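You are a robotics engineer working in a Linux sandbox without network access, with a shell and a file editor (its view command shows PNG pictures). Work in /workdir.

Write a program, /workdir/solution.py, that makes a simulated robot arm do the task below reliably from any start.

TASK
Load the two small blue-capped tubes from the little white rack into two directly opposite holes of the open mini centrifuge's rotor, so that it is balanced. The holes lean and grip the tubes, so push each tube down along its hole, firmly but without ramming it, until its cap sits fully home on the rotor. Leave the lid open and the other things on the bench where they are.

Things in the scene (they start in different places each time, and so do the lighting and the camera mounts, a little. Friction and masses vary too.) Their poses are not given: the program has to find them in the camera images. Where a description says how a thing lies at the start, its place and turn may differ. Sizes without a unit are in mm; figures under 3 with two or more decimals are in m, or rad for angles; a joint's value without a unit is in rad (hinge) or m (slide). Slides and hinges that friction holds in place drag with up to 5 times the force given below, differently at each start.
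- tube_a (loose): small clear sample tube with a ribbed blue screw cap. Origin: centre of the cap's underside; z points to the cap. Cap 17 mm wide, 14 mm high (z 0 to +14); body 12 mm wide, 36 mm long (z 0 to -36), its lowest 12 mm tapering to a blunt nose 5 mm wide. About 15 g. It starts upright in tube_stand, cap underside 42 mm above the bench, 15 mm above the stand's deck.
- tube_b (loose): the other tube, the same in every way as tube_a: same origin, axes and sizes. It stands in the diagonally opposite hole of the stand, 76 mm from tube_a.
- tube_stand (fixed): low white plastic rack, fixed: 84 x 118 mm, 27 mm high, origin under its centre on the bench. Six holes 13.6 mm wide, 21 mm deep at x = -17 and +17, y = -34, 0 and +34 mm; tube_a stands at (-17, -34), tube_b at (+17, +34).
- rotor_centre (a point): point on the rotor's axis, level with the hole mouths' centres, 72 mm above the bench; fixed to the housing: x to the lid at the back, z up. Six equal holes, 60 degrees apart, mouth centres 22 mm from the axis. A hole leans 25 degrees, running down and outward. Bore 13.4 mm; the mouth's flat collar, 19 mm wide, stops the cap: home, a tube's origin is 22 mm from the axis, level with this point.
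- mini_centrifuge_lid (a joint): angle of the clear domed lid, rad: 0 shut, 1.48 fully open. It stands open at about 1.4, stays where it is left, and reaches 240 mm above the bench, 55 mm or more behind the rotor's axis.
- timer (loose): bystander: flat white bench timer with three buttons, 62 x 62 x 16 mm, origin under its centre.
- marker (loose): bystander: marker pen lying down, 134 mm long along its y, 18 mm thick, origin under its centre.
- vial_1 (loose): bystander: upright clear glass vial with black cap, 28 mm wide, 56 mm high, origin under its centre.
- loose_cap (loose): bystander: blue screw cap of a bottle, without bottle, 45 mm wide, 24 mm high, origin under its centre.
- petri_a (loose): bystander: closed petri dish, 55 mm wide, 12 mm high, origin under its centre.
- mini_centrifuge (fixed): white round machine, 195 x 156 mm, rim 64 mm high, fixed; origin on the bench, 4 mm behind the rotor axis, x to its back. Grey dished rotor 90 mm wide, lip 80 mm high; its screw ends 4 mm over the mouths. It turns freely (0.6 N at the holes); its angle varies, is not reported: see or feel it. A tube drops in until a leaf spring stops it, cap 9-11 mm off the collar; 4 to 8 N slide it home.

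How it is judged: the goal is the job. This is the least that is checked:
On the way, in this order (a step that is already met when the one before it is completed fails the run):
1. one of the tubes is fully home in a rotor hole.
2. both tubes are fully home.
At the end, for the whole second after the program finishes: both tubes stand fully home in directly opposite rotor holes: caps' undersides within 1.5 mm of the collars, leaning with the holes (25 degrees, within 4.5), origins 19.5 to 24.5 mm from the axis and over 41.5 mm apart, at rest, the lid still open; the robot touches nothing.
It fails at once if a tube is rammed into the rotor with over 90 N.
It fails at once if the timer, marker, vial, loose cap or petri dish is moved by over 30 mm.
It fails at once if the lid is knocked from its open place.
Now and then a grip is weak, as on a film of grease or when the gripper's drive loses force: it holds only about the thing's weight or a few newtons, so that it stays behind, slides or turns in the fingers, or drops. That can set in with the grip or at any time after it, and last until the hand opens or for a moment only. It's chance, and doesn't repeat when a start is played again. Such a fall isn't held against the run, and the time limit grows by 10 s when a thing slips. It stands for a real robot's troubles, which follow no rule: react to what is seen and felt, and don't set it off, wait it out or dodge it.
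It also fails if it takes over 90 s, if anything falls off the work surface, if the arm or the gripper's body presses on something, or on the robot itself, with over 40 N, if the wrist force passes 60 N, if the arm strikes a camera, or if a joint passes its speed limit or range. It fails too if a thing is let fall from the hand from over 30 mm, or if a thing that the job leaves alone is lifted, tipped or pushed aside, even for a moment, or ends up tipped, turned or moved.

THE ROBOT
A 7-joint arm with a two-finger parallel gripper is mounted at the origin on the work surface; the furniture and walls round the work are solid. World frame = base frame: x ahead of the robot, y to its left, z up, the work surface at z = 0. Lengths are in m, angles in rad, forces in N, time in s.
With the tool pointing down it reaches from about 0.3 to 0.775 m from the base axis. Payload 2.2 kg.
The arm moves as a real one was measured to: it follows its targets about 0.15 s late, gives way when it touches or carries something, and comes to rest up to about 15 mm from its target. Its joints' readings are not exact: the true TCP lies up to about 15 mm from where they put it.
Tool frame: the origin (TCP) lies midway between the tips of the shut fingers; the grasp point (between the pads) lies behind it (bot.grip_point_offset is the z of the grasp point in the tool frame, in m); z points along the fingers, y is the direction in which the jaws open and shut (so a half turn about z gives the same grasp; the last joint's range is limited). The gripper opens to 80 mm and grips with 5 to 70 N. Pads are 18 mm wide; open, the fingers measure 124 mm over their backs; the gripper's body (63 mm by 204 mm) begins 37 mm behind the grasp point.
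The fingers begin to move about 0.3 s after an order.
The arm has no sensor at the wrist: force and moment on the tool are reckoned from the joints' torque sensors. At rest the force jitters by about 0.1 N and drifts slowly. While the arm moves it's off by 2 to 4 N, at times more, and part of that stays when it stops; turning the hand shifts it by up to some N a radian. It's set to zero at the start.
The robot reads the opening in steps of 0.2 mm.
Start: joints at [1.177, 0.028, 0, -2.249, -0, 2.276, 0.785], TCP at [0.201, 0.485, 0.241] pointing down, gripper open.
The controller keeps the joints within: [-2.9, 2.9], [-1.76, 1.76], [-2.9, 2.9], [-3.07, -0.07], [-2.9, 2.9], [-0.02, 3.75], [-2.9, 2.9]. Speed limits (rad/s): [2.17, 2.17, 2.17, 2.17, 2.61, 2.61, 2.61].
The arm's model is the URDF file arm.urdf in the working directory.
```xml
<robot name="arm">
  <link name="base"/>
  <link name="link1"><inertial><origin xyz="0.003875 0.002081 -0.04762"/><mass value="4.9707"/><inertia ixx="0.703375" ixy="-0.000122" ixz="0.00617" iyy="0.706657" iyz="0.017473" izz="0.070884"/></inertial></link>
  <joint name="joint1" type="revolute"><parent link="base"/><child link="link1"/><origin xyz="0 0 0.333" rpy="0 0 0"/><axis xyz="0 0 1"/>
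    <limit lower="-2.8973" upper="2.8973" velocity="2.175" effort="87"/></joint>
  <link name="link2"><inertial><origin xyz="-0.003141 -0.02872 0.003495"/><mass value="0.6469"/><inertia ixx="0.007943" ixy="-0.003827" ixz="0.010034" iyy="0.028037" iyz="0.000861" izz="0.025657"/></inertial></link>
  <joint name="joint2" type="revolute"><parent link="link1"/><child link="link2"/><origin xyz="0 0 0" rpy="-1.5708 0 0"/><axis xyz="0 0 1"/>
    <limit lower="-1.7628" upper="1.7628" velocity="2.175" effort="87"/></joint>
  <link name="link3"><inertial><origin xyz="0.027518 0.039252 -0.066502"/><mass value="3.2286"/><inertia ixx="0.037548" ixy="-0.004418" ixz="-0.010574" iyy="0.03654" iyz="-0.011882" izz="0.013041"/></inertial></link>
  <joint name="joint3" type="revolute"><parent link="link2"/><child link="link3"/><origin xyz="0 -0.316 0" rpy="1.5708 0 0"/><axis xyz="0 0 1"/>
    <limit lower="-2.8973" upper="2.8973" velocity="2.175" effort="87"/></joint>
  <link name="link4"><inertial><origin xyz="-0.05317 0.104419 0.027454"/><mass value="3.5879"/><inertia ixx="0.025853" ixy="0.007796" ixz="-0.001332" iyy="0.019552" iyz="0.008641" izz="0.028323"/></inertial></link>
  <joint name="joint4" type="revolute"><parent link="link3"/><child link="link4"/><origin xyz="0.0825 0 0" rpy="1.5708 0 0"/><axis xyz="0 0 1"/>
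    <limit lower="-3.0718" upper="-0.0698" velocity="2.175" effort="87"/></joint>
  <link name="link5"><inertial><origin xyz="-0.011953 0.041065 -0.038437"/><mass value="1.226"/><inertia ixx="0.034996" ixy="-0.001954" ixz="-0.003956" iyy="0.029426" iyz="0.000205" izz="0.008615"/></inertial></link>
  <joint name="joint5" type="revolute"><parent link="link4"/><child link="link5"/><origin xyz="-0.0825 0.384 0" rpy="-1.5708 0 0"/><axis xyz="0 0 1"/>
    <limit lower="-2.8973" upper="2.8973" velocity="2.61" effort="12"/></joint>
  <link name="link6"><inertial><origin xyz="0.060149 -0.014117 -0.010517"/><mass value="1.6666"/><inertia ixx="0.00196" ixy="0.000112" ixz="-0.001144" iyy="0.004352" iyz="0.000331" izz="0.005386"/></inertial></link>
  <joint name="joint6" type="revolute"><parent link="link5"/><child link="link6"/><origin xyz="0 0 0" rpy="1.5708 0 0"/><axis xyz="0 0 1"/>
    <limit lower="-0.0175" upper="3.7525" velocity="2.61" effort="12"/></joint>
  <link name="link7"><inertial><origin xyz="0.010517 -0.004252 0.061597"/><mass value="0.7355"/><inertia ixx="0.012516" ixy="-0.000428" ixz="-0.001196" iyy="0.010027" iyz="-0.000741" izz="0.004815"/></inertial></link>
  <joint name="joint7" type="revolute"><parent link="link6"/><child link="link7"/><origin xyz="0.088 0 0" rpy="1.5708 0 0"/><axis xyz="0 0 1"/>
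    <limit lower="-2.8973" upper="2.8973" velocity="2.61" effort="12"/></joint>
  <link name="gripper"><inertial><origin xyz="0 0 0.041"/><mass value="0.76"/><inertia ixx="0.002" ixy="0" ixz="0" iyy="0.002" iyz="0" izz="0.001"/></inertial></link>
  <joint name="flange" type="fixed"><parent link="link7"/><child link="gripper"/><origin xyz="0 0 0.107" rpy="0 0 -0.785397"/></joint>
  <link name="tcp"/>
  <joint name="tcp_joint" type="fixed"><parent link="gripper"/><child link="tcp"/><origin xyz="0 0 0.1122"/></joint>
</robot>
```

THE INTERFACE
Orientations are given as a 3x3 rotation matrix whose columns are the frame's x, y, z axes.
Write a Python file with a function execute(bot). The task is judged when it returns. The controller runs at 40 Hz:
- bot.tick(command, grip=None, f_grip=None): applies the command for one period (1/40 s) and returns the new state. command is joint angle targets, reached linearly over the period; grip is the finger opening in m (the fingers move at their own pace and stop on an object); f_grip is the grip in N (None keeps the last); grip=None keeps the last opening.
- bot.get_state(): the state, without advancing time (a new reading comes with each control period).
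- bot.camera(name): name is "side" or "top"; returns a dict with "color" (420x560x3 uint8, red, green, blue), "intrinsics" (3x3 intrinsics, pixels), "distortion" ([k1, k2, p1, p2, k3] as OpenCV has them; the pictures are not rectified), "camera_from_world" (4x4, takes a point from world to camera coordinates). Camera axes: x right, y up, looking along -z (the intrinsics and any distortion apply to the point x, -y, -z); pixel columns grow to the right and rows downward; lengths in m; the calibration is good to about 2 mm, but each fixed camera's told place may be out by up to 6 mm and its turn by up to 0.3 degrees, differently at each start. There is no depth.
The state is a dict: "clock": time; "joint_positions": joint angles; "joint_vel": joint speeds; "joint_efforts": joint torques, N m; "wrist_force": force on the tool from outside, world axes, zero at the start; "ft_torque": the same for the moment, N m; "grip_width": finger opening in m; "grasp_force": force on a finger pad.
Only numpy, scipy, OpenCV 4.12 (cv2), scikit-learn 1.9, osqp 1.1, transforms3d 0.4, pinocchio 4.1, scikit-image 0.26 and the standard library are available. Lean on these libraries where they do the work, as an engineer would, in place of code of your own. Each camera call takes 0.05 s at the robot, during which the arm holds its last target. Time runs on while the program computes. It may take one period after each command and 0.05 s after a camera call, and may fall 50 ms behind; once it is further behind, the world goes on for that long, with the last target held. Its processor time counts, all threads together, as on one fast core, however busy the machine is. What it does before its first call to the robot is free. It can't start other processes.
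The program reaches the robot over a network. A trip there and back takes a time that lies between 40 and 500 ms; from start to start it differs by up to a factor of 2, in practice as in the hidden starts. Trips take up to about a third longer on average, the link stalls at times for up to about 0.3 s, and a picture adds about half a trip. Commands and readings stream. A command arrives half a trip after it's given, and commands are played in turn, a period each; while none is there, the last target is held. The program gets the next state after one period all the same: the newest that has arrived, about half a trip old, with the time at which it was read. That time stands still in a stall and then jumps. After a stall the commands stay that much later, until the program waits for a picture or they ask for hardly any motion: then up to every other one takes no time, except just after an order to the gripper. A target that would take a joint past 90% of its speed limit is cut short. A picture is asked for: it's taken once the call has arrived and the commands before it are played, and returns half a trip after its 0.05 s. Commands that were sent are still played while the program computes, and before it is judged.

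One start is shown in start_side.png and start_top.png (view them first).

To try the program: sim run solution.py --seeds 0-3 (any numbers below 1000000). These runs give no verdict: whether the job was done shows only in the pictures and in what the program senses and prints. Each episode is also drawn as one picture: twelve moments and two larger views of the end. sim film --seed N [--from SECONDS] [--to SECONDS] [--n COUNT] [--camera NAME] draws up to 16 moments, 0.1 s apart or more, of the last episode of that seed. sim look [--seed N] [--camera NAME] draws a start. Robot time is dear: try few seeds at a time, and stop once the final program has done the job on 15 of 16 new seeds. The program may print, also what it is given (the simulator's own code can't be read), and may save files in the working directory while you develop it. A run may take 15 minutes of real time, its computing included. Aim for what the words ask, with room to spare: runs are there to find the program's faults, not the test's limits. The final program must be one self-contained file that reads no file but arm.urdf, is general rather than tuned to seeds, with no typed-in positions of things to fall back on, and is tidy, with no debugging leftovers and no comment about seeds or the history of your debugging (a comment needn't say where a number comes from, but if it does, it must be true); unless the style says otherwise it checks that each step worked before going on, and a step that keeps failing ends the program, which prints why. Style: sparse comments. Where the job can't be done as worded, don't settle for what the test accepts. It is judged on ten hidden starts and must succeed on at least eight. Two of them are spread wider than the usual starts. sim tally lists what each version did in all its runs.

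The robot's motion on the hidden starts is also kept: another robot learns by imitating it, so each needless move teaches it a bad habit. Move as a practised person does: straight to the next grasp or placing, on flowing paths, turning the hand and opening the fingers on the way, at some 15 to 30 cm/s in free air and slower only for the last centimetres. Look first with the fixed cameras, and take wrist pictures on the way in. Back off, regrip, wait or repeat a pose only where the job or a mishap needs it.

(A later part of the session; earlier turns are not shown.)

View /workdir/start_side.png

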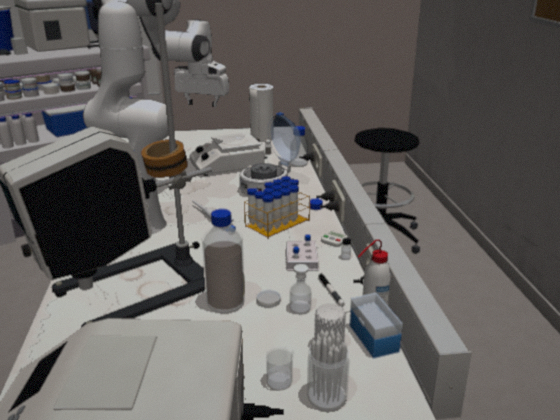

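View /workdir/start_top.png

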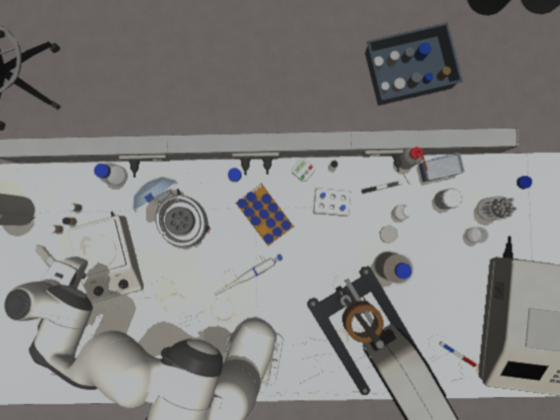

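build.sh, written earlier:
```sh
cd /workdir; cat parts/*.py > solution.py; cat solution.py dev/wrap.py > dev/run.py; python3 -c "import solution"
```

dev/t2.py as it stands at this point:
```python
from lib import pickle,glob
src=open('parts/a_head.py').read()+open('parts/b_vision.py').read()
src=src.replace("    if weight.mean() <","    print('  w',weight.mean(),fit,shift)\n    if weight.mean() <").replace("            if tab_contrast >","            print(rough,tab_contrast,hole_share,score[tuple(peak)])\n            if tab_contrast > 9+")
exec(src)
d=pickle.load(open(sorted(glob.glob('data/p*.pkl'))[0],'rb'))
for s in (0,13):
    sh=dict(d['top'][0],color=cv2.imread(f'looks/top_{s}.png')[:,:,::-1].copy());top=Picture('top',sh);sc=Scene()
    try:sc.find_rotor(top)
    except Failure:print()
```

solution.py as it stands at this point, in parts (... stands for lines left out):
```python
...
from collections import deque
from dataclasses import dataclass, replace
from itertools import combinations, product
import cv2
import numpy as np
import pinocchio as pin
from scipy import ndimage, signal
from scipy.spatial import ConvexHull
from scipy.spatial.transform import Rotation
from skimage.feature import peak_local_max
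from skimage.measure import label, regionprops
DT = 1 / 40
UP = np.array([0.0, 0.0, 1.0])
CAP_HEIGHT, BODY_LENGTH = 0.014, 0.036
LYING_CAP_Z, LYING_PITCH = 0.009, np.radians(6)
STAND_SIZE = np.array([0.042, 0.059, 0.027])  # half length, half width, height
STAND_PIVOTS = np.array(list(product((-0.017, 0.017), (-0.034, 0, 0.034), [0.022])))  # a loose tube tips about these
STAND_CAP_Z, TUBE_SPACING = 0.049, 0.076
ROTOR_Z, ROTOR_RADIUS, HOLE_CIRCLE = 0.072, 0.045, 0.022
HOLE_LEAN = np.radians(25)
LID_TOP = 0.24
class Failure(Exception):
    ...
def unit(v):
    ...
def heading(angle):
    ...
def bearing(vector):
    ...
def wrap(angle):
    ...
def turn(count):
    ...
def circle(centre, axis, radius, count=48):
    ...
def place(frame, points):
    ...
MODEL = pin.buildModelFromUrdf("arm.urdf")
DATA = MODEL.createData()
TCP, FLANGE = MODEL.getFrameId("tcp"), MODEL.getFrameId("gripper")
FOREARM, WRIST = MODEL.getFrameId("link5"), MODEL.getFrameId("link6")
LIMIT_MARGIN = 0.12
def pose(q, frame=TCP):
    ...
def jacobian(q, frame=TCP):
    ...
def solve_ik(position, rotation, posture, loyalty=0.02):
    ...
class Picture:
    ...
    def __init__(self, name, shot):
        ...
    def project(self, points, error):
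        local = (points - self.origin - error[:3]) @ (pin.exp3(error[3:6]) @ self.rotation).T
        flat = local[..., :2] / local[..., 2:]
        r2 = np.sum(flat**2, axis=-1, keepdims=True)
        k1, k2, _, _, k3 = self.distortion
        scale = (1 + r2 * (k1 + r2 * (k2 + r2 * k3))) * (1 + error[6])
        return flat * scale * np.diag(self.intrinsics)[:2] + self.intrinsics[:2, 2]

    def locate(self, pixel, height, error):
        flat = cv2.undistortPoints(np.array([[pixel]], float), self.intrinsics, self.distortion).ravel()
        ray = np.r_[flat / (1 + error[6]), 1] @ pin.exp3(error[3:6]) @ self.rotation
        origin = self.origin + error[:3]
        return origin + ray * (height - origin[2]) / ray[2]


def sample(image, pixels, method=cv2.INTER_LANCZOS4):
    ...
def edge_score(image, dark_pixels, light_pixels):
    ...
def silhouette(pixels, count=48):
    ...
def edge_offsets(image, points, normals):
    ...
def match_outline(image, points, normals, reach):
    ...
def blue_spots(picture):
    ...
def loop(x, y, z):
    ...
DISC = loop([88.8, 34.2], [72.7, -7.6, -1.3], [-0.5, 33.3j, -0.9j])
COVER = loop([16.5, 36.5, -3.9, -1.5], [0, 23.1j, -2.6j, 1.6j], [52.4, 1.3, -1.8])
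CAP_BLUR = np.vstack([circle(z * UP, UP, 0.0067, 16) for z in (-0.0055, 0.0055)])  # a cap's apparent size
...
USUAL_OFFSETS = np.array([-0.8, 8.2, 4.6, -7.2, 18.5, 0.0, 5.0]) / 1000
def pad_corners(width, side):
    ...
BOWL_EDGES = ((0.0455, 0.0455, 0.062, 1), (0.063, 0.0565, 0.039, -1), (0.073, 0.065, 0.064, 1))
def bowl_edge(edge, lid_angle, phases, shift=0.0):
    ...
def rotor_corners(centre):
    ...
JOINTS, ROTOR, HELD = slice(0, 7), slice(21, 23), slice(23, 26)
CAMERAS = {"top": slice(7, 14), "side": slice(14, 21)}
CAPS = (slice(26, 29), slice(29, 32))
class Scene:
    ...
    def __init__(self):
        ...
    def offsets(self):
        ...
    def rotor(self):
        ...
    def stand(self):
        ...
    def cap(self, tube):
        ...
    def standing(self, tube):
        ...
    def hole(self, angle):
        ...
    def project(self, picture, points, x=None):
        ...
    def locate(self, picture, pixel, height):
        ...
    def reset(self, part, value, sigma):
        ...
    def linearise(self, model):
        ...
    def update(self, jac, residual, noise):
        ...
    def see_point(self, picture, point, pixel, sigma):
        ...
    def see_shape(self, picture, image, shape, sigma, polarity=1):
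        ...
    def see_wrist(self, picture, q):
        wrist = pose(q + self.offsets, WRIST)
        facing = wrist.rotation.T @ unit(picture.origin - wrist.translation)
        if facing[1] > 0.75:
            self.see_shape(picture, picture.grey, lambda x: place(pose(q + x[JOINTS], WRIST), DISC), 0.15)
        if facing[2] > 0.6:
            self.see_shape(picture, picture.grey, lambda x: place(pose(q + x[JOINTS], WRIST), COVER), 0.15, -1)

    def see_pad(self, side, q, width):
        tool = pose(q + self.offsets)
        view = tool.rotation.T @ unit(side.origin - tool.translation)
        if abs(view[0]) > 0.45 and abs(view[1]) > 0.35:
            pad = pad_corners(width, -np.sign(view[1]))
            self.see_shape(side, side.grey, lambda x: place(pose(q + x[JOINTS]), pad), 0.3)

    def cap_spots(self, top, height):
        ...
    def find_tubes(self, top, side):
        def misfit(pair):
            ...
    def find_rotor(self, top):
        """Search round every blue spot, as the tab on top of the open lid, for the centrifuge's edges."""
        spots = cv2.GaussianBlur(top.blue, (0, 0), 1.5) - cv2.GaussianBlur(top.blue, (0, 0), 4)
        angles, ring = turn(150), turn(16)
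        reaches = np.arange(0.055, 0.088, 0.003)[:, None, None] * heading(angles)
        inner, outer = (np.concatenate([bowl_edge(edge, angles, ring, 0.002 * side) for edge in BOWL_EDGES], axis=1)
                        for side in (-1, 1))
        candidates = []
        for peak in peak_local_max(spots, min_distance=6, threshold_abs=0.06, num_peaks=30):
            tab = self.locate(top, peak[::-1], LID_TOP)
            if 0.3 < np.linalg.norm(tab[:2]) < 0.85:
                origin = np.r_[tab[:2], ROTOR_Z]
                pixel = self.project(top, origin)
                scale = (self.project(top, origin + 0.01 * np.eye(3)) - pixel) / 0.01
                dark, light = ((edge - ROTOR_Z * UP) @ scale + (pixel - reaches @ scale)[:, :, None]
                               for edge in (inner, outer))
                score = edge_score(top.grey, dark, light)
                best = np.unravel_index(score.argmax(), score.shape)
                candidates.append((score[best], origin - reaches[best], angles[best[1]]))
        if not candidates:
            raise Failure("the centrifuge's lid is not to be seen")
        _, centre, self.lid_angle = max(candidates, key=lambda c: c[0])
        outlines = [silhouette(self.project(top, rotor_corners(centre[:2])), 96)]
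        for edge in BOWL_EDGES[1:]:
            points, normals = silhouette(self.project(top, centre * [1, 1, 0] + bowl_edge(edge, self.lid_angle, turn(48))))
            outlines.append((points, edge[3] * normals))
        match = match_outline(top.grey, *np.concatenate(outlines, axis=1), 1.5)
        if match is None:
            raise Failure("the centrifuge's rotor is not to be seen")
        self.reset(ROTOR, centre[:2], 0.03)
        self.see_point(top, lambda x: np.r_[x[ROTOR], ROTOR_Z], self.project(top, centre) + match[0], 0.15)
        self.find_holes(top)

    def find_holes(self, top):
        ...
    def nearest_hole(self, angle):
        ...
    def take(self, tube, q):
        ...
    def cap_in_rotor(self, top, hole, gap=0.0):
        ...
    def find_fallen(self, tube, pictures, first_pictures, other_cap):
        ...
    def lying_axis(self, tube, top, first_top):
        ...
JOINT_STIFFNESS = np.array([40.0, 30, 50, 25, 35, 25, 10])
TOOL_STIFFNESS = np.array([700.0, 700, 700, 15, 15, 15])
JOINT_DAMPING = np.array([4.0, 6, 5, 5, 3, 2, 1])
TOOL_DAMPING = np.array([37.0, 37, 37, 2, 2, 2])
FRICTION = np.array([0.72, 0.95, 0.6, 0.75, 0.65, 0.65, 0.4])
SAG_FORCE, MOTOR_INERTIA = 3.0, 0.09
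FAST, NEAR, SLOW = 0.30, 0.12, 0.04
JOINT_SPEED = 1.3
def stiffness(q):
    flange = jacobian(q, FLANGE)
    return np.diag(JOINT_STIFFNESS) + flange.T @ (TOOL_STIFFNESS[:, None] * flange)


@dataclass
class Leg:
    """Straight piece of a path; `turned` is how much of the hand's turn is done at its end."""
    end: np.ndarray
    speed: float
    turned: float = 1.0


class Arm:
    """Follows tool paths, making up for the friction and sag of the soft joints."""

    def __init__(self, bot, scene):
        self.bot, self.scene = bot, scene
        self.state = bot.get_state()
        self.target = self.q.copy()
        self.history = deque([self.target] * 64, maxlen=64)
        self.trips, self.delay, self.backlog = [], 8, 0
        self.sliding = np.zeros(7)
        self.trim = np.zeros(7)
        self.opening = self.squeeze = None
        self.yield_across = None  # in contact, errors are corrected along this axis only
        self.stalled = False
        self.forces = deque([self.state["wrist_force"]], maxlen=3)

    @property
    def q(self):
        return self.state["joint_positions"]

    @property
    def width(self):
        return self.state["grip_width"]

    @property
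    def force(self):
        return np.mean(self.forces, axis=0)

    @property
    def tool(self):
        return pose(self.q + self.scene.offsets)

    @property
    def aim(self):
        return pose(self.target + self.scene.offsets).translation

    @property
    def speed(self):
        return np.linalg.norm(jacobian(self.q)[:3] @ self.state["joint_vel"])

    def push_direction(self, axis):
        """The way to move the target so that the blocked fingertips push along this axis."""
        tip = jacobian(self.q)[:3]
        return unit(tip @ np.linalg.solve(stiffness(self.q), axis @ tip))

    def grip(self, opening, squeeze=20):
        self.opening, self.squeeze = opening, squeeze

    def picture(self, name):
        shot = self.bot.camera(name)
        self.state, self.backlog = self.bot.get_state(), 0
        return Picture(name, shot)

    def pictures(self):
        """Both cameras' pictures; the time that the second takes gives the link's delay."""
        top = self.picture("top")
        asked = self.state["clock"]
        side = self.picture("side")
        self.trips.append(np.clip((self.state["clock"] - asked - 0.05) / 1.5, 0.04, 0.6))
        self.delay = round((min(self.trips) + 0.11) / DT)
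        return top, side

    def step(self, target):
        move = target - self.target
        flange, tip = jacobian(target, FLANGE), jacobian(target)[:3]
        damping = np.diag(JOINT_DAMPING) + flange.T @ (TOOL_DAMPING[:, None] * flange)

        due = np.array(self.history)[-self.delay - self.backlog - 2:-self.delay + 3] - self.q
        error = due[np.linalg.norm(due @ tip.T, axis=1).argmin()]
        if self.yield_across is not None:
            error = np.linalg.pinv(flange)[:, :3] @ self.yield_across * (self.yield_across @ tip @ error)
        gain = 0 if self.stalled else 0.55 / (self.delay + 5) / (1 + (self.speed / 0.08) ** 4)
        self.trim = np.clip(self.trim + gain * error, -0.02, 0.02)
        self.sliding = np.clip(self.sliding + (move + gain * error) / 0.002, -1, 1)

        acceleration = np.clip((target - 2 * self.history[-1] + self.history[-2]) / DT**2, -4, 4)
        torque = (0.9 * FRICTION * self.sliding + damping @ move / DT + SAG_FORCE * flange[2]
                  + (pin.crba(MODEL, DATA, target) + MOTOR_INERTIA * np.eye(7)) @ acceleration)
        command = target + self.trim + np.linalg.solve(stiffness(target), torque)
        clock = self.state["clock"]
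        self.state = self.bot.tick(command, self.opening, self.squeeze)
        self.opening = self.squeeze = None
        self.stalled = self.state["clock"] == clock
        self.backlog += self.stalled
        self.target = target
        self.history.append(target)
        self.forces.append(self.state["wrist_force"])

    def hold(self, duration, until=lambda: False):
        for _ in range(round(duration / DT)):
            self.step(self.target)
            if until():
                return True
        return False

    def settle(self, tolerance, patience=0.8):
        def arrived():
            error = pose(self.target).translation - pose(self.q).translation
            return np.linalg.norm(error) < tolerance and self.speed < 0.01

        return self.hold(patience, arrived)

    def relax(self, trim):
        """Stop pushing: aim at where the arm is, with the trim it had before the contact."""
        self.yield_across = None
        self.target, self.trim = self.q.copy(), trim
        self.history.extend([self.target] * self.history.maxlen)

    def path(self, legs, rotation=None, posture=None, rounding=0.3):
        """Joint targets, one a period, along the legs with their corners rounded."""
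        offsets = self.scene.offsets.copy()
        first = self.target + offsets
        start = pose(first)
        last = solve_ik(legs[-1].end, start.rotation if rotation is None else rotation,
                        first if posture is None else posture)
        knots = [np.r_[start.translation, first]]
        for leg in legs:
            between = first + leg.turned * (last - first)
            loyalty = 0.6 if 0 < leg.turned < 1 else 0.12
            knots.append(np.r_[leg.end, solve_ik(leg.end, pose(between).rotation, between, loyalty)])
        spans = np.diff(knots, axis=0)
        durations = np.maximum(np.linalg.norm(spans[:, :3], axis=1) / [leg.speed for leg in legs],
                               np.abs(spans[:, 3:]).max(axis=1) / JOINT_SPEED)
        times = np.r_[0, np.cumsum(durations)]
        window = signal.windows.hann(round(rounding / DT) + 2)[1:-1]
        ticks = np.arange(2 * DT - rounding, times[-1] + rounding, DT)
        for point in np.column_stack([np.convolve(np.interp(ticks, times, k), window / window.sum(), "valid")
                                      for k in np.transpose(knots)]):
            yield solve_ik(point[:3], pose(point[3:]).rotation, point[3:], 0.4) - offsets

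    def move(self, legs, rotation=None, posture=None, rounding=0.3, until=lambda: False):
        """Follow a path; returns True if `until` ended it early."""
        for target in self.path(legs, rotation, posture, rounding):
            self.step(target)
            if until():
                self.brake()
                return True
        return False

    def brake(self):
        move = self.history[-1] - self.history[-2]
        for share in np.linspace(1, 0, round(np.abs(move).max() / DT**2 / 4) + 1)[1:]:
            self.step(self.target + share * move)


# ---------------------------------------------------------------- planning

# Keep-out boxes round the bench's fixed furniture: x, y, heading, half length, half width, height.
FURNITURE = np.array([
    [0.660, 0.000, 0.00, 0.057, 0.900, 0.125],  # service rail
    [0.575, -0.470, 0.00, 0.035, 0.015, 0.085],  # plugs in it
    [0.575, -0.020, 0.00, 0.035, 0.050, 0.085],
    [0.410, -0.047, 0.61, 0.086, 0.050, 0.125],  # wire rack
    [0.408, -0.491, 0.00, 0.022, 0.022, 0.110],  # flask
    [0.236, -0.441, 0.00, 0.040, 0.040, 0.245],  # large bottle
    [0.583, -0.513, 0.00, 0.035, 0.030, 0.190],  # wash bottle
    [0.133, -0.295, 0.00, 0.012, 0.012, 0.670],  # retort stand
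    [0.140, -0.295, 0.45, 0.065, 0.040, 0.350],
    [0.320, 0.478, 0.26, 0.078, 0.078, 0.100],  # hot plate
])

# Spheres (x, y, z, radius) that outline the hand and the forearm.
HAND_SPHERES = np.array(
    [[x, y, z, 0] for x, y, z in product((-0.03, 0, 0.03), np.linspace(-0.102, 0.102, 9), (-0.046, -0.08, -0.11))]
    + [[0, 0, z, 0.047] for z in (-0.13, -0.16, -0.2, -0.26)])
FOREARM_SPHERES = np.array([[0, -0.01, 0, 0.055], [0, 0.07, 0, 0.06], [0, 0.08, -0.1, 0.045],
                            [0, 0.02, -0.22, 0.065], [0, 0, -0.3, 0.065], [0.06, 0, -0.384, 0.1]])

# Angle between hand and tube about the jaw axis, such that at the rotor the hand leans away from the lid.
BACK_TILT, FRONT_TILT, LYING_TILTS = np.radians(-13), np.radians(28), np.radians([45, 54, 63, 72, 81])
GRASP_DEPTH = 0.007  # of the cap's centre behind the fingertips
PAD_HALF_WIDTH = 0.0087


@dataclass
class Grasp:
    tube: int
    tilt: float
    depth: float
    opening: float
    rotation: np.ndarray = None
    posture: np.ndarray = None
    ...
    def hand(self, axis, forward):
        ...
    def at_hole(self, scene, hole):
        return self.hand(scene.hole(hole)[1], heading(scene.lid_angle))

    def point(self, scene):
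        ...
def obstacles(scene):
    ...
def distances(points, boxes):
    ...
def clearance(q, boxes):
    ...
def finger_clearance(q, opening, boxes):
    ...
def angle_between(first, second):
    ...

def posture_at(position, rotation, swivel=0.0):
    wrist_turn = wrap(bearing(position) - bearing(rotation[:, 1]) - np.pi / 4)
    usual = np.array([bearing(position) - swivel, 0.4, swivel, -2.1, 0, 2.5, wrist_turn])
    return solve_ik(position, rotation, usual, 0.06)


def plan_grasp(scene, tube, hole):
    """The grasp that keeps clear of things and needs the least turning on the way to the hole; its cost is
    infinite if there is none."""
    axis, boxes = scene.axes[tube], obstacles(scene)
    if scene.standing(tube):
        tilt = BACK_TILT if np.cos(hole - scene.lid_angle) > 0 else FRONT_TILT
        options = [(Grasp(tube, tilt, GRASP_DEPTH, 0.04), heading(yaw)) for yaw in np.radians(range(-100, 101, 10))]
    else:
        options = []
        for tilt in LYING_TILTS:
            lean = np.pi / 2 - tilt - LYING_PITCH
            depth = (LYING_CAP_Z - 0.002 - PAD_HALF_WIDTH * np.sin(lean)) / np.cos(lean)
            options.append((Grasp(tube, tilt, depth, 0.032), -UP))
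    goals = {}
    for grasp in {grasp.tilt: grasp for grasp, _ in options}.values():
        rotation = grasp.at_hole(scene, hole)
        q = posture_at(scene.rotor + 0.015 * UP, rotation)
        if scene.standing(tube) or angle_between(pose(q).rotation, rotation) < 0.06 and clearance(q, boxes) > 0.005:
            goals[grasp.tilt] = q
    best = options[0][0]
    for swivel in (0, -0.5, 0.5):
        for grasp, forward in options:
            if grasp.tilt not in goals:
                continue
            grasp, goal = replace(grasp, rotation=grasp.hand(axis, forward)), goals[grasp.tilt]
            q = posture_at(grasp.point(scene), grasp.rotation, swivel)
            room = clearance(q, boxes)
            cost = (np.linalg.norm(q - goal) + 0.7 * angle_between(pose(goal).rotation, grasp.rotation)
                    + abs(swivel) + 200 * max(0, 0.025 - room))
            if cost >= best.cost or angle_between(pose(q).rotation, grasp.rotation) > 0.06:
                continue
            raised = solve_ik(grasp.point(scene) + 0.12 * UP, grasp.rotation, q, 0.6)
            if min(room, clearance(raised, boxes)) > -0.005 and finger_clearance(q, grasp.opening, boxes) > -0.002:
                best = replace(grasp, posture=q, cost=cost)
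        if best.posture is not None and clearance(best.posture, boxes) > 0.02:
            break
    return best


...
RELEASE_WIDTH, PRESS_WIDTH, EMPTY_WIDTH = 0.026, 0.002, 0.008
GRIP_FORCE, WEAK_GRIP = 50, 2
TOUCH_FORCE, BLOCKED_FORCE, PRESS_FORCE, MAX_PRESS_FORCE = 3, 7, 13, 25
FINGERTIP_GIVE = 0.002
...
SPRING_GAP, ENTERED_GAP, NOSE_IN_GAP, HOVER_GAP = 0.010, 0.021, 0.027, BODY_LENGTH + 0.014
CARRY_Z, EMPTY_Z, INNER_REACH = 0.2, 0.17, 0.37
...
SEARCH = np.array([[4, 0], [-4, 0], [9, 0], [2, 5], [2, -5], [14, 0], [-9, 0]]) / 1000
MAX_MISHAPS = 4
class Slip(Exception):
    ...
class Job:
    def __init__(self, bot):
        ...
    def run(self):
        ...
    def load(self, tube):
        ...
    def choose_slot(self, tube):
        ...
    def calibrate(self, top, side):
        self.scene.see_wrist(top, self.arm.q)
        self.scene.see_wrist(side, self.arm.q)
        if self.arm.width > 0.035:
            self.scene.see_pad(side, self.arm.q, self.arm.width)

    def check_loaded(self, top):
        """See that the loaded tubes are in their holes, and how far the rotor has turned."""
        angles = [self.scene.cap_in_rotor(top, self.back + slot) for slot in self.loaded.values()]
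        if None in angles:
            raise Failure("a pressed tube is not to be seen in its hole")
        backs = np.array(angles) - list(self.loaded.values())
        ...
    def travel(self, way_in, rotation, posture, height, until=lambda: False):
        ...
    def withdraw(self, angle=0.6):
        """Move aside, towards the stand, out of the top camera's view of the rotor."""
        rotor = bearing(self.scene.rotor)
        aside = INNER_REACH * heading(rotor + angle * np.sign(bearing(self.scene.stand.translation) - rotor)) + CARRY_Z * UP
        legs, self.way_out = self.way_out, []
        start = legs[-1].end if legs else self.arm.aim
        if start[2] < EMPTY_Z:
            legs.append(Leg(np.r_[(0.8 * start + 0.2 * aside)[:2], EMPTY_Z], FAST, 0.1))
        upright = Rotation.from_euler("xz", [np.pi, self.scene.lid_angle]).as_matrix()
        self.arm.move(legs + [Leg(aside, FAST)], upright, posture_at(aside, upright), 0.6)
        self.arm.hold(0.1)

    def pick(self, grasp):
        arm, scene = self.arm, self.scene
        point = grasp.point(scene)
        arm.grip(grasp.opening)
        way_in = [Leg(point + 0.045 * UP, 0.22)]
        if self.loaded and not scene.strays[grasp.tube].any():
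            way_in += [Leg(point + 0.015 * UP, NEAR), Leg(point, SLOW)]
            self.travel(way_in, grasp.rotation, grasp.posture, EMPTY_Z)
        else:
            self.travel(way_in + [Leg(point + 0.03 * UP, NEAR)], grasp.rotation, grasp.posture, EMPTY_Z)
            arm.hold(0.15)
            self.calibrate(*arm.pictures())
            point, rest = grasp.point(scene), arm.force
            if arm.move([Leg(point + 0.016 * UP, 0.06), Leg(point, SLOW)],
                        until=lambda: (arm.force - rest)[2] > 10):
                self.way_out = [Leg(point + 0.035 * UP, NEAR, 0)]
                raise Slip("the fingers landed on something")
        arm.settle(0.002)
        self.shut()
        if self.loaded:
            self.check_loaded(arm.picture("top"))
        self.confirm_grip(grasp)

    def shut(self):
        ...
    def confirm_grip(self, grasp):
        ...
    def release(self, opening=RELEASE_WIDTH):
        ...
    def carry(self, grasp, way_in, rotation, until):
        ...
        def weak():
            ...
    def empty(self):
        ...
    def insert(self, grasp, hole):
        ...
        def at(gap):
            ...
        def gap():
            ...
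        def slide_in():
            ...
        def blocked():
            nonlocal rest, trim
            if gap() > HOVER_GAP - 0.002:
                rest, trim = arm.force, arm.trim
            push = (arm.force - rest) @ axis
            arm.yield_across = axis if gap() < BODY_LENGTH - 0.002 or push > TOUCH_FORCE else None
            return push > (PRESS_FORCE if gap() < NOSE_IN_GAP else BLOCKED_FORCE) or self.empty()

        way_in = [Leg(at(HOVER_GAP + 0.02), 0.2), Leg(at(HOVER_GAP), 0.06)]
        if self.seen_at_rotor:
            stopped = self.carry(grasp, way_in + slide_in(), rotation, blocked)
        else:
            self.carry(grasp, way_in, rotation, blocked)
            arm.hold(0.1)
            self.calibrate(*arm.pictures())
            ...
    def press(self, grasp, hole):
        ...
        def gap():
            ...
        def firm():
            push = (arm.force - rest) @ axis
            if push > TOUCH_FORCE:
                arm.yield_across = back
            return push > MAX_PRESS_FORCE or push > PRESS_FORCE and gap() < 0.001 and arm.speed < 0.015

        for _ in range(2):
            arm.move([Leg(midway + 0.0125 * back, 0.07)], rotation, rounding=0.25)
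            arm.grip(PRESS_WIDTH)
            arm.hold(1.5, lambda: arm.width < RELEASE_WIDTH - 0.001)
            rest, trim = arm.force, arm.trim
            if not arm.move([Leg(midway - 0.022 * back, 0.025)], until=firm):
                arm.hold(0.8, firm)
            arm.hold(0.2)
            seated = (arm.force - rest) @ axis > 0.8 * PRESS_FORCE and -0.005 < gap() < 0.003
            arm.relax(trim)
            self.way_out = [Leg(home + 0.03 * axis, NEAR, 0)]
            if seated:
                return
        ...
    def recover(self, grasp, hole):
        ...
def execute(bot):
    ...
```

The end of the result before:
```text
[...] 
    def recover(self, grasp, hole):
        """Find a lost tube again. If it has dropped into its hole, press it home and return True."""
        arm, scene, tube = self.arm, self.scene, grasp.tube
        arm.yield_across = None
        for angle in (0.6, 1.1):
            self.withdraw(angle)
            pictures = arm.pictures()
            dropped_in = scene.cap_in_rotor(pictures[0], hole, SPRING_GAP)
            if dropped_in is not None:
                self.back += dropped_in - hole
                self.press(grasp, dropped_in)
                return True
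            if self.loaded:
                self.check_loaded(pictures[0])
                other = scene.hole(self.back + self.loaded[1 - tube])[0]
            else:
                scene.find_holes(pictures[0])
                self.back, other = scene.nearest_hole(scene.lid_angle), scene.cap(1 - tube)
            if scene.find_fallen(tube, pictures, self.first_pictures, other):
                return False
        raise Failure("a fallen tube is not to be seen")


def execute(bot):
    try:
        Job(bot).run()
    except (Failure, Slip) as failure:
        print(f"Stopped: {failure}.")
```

```bash
cd /workdir; python3 - <<'E'
s=open('parts/b_vision.py').read()
a=s.index("        flat = local[");b=s.index("    def locate(self, pixel")
s=s[:a]+'''        zoomed = self.intrinsics @ np.diag([1 + error[6], 1 + error[6], 1])
        pixels, _ = cv2.projectPoints(local.reshape(-1, 1, 3), np.zeros(3), np.zeros(3), zoomed, self.distortion)
        return pixels.reshape(*local.shape[:-1], 2)

'''+s[b:]
s=s.replace("            points, normals = silhouette(self.project(top, centre * [1, 1, 0] + bowl_edge(edge, self.lid_angle, turn(48))))","            ellipse = centre * [1, 1, 0] + bowl_edge(edge, self.lid_angle, turn(48))\n            points, normals = silhouette(self.project(top, ellipse))")
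a=s.index("        if facing[1] > 0.75");b=s.index("    def see_pad")
s=s[:a]+'''        seen = False
        for outline, polarity, in_view in ((DISC, 1, facing[1] > 0.75), (COVER, -1, facing[2] > 0.6)):
            if in_view:
                seen |= self.see_shape(picture, picture.grey, lambda x: place(pose(q + x[JOINTS], WRIST), outline),
                                       0.15, polarity)
        return seen

'''+s[b:]
open('parts/b_vision.py','w').write(s)

s=open('parts/d_plan.py').read()
s=s.replace("    rotation: np.ndarray = None\n","    forward: np.ndarray\n    yaw_at_rotor: float = None\n    rotation: np.ndarray = None\n").replace("heading(scene.lid_angle))\n\n    def point","heading(self.yaw_at_rotor))\n\n    def point")
s=s[:s.index("def plan_grasp")]+'''def grasp_options(scene, tube, hole):
    if scene.standing(tube):
        tilt = BACK_TILT if np.cos(hole - scene.lid_angle) > 0 else FRONT_TILT
        return [Grasp(tube, tilt, GRASP_DEPTH, 0.04, heading(yaw)) for yaw in np.radians(range(-100, 101, 10))]
    leans = np.pi / 2 - LYING_TILTS - LYING_PITCH
    depths = (LYING_CAP_Z - 0.002 - PAD_HALF_WIDTH * np.sin(leans)) / np.cos(leans)
    return [Grasp(tube, tilt, depth, 0.032, -UP) for tilt, depth in zip(LYING_TILTS, depths)]


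def plan_arrival(scene, grasp, hole, boxes):
    """Room, yaw and posture at the hole: the jaws lie along the lid's hinge unless that is too tight."""
    arrivals = []
    for yaw in scene.lid_angle + np.array([0, 0.1, -0.1, 0.2, -0.2]):
        rotation = grasp.hand(scene.hole(hole)[1], heading(yaw))
        q = posture_at(scene.rotor + 0.01 * (UP + heading(hole)), rotation)
        room = clearance(q, boxes) if angle_between(pose(q).rotation, rotation) < 0.06 else -np.inf
        arrivals.append((room, yaw, q))
        if room > 0.006:
            break
    return max(arrivals, key=lambda arrival: arrival[0])


def plan_grasp(scene, tube, hole):
    """The grasp that keeps clear of things and needs the least turning; of infinite cost if there is none."""
    boxes, options, arrivals = obstacles(scene), grasp_options(scene, tube, hole), {}
    best, best_room = options[0], 0
    for swivel in (0, -0.5, 0.5):
        for grasp in options:
            if grasp.tilt not in arrivals:
                arrivals[grasp.tilt] = plan_arrival(scene, grasp, hole, boxes)
            goal_room, yaw, goal = arrivals[grasp.tilt]
            grasp = replace(grasp, yaw_at_rotor=yaw, rotation=grasp.hand(scene.axes[tube], grasp.forward))
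            q = posture_at(grasp.point(scene), grasp.rotation, swivel)
            cost = np.linalg.norm(q - goal) + 0.7 * angle_between(pose(goal).rotation, grasp.rotation) + abs(swivel)
            if cost >= best.cost or angle_between(pose(q).rotation, grasp.rotation) > 0.06:
                continue
            raised = solve_ik(grasp.point(scene) + 0.14 * UP, grasp.rotation, q, 0.6)
            room = min(clearance(q, boxes), clearance(raised, boxes))
            cost += 200 * (max(0, 0.025 - room) + max(0, 0.006 - goal_room))
            if (cost < best.cost and min(room, goal_room) > -MODEL_SLACK
                    and finger_clearance(q, grasp.opening, boxes) > -0.002):
                best, best_room = replace(grasp, posture=q, cost=cost), room
        if best_room > 0.02:
            break
    return best


'''
s=s.replace("\n# Angle between hand","MODEL_SLACK = 0.008  # overlap allowed to these outlines, which have corners where the things are round\n\n# Angle between hand")
open('parts/d_plan.py','w').write(s)

s=open('parts/e_job.py').read()
s=s.replace('''        aside = INNER_REACH * heading(rotor + angle * np.sign(bearing(self.scene.stand.translation) - rotor)) + CARRY_Z * UP
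''','''        side = np.sign(bearing(self.scene.stand.translation) - rotor)
        aside = INNER_REACH * heading(rotor + side * angle) + CARRY_Z * UP
''')
s=s.replace('''        self.scene.see_wrist(top, self.arm.q)
        self.scene.see_wrist(side, self.arm.q)
''','''        seen = [self.scene.see_wrist(picture, self.arm.q) for picture in (top, side)]
''').replace('''self.arm.q, self.arm.width)
''','''self.arm.q, self.arm.width)
        return any(seen)

    def locate_hand(self):
        self.arm.hold(0.125)
        if not any(self.calibrate(*self.arm.pictures()) for _ in range(3)):
            raise Failure("the wrist is not to be seen in either camera")
''').replace("            arm.hold(0.15)\n            self.calibrate(*arm.pictures())\n","            self.locate_hand()\n").replace("            arm.hold(0.1)\n            self.calibrate(*arm.pictures())\n","            self.locate_hand()\n")
s=s.replace('''            seated = (arm.force - rest) @ axis > 0.8 * PRESS_FORCE and -0.005 < gap() < 0.003
''','''            force = (arm.force - rest) @ axis
''').replace('''            if seated:
''','''            if force > 0.8 * PRESS_FORCE and -0.005 < gap() < 0.003:
                print(f"Tube pressed with {force:.0f} N; it stopped {1000 * gap():+.1f} mm from the expected depth.")
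''')
open('parts/e_job.py','w').write(s)
E
sh dev/build.sh; OMP_NUM_THREADS=1 python3 dev/geo.py; awk 'length>120' solution.py; sed "s/^_FAULT=''/_FAULT='drop.05 hole'/" dev/run.py > dev/fault.py; sim run dev/fault.py --seeds 12-13
```

```text
refused 240
[[nan nan nan nan nan nan nan nan nan nan]
 [nan nan nan nan nan nan nan nan nan nan]
 [nan nan nan nan nan nan nan nan nan nan]
 [nan nan nan nan nan nan nan nan nan nan]
 [nan nan nan nan nan nan nan nan nan nan]]
165 [nan nan nan nan nan nan nan nan nan nan]
151 [nan nan nan nan nan nan nan nan nan nan]
152 [nan nan nan nan nan nan nan nan nan nan]
153 [nan nan nan nan nan nan nan nan nan nan]
154 [nan nan nan nan nan nan nan nan nan nan]
155 [nan nan nan nan nan nan nan nan nan nan]
156 [nan nan nan nan nan nan nan nan nan nan]
157 [nan nan nan nan nan nan nan nan nan nan]
158 [nan nan nan nan nan nan nan nan nan nan]
159 [nan nan nan nan nan nan nan nan nan nan]
seed 12: ran (10.7 s, 0.24 s of it while the program computed)
  peaks (forces smoothed over 0.04 s; joint_speed as a share of its limit): {'wrist_N': 3.74, 'joint_speed': 0.37}
  printed:
    Mishap: the tube slipped out of the fingers; looking for the tube.
    Stopped: there is no room to grasp a tube.
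    data/r1799222259344363869.pkl delay 7 6.28 pick ->  w=14.8 gf=50.2 | 9.28 recover -> False w=0.5 gf=0.0
seed 13: ran (41.05 s, 0.19 s of it while the program computed)
  peaks (forces smoothed over 0.04 s; joint_speed as a share of its limit): {'wrist_N': 23.21, 'joint_speed': 0.56}
  printed:
    Mishap: the tube slipped out of the fingers; looking for the tube.
    Tube pressed with 18 N; it stopped -0.4 mm from the expected depth.
    Mishap: the tube slipped out of the fingers; looking for the tube.
    Tube pressed with 21 N; it stopped +0.6 mm from the expected depth.
    Both tubes are home in opposite holes.
    data/r1799222354418976542.pkl delay 6 5.96 pick ->  w=14.8 gf=50.2 | 8.64 recover -> False w=0.5 gf=0.0 | 12.88 pick ->  w=16.2 gf=2.1 | 19.64 insert -> -0.01439589910135188 w=19.3 gf=0.0 | GAP -0.4 F 18 | 22.27 press ->  w=1.9 gf=8.2 | 27.17 pick ->  w=14.8 gf=50.1 | GAP 0.6 F 21 | 37.25 press ->  w=1.9 gf=10.8 | 37.25 recover -> True w=1.9 gf=10.8 | 39.73 run ->  w=2.1 gf=0.0
seed 12 drawn, picture: /workdir/pics/film_19_12.png
seed 13 drawn, picture: /workdir/pics/film_19_13.png
2 run
numpy/lib/_nanfunctions_impl.py:1617: RuntimeWarning: All-NaN slice encountered
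  return fnb._ureduce(a,
```

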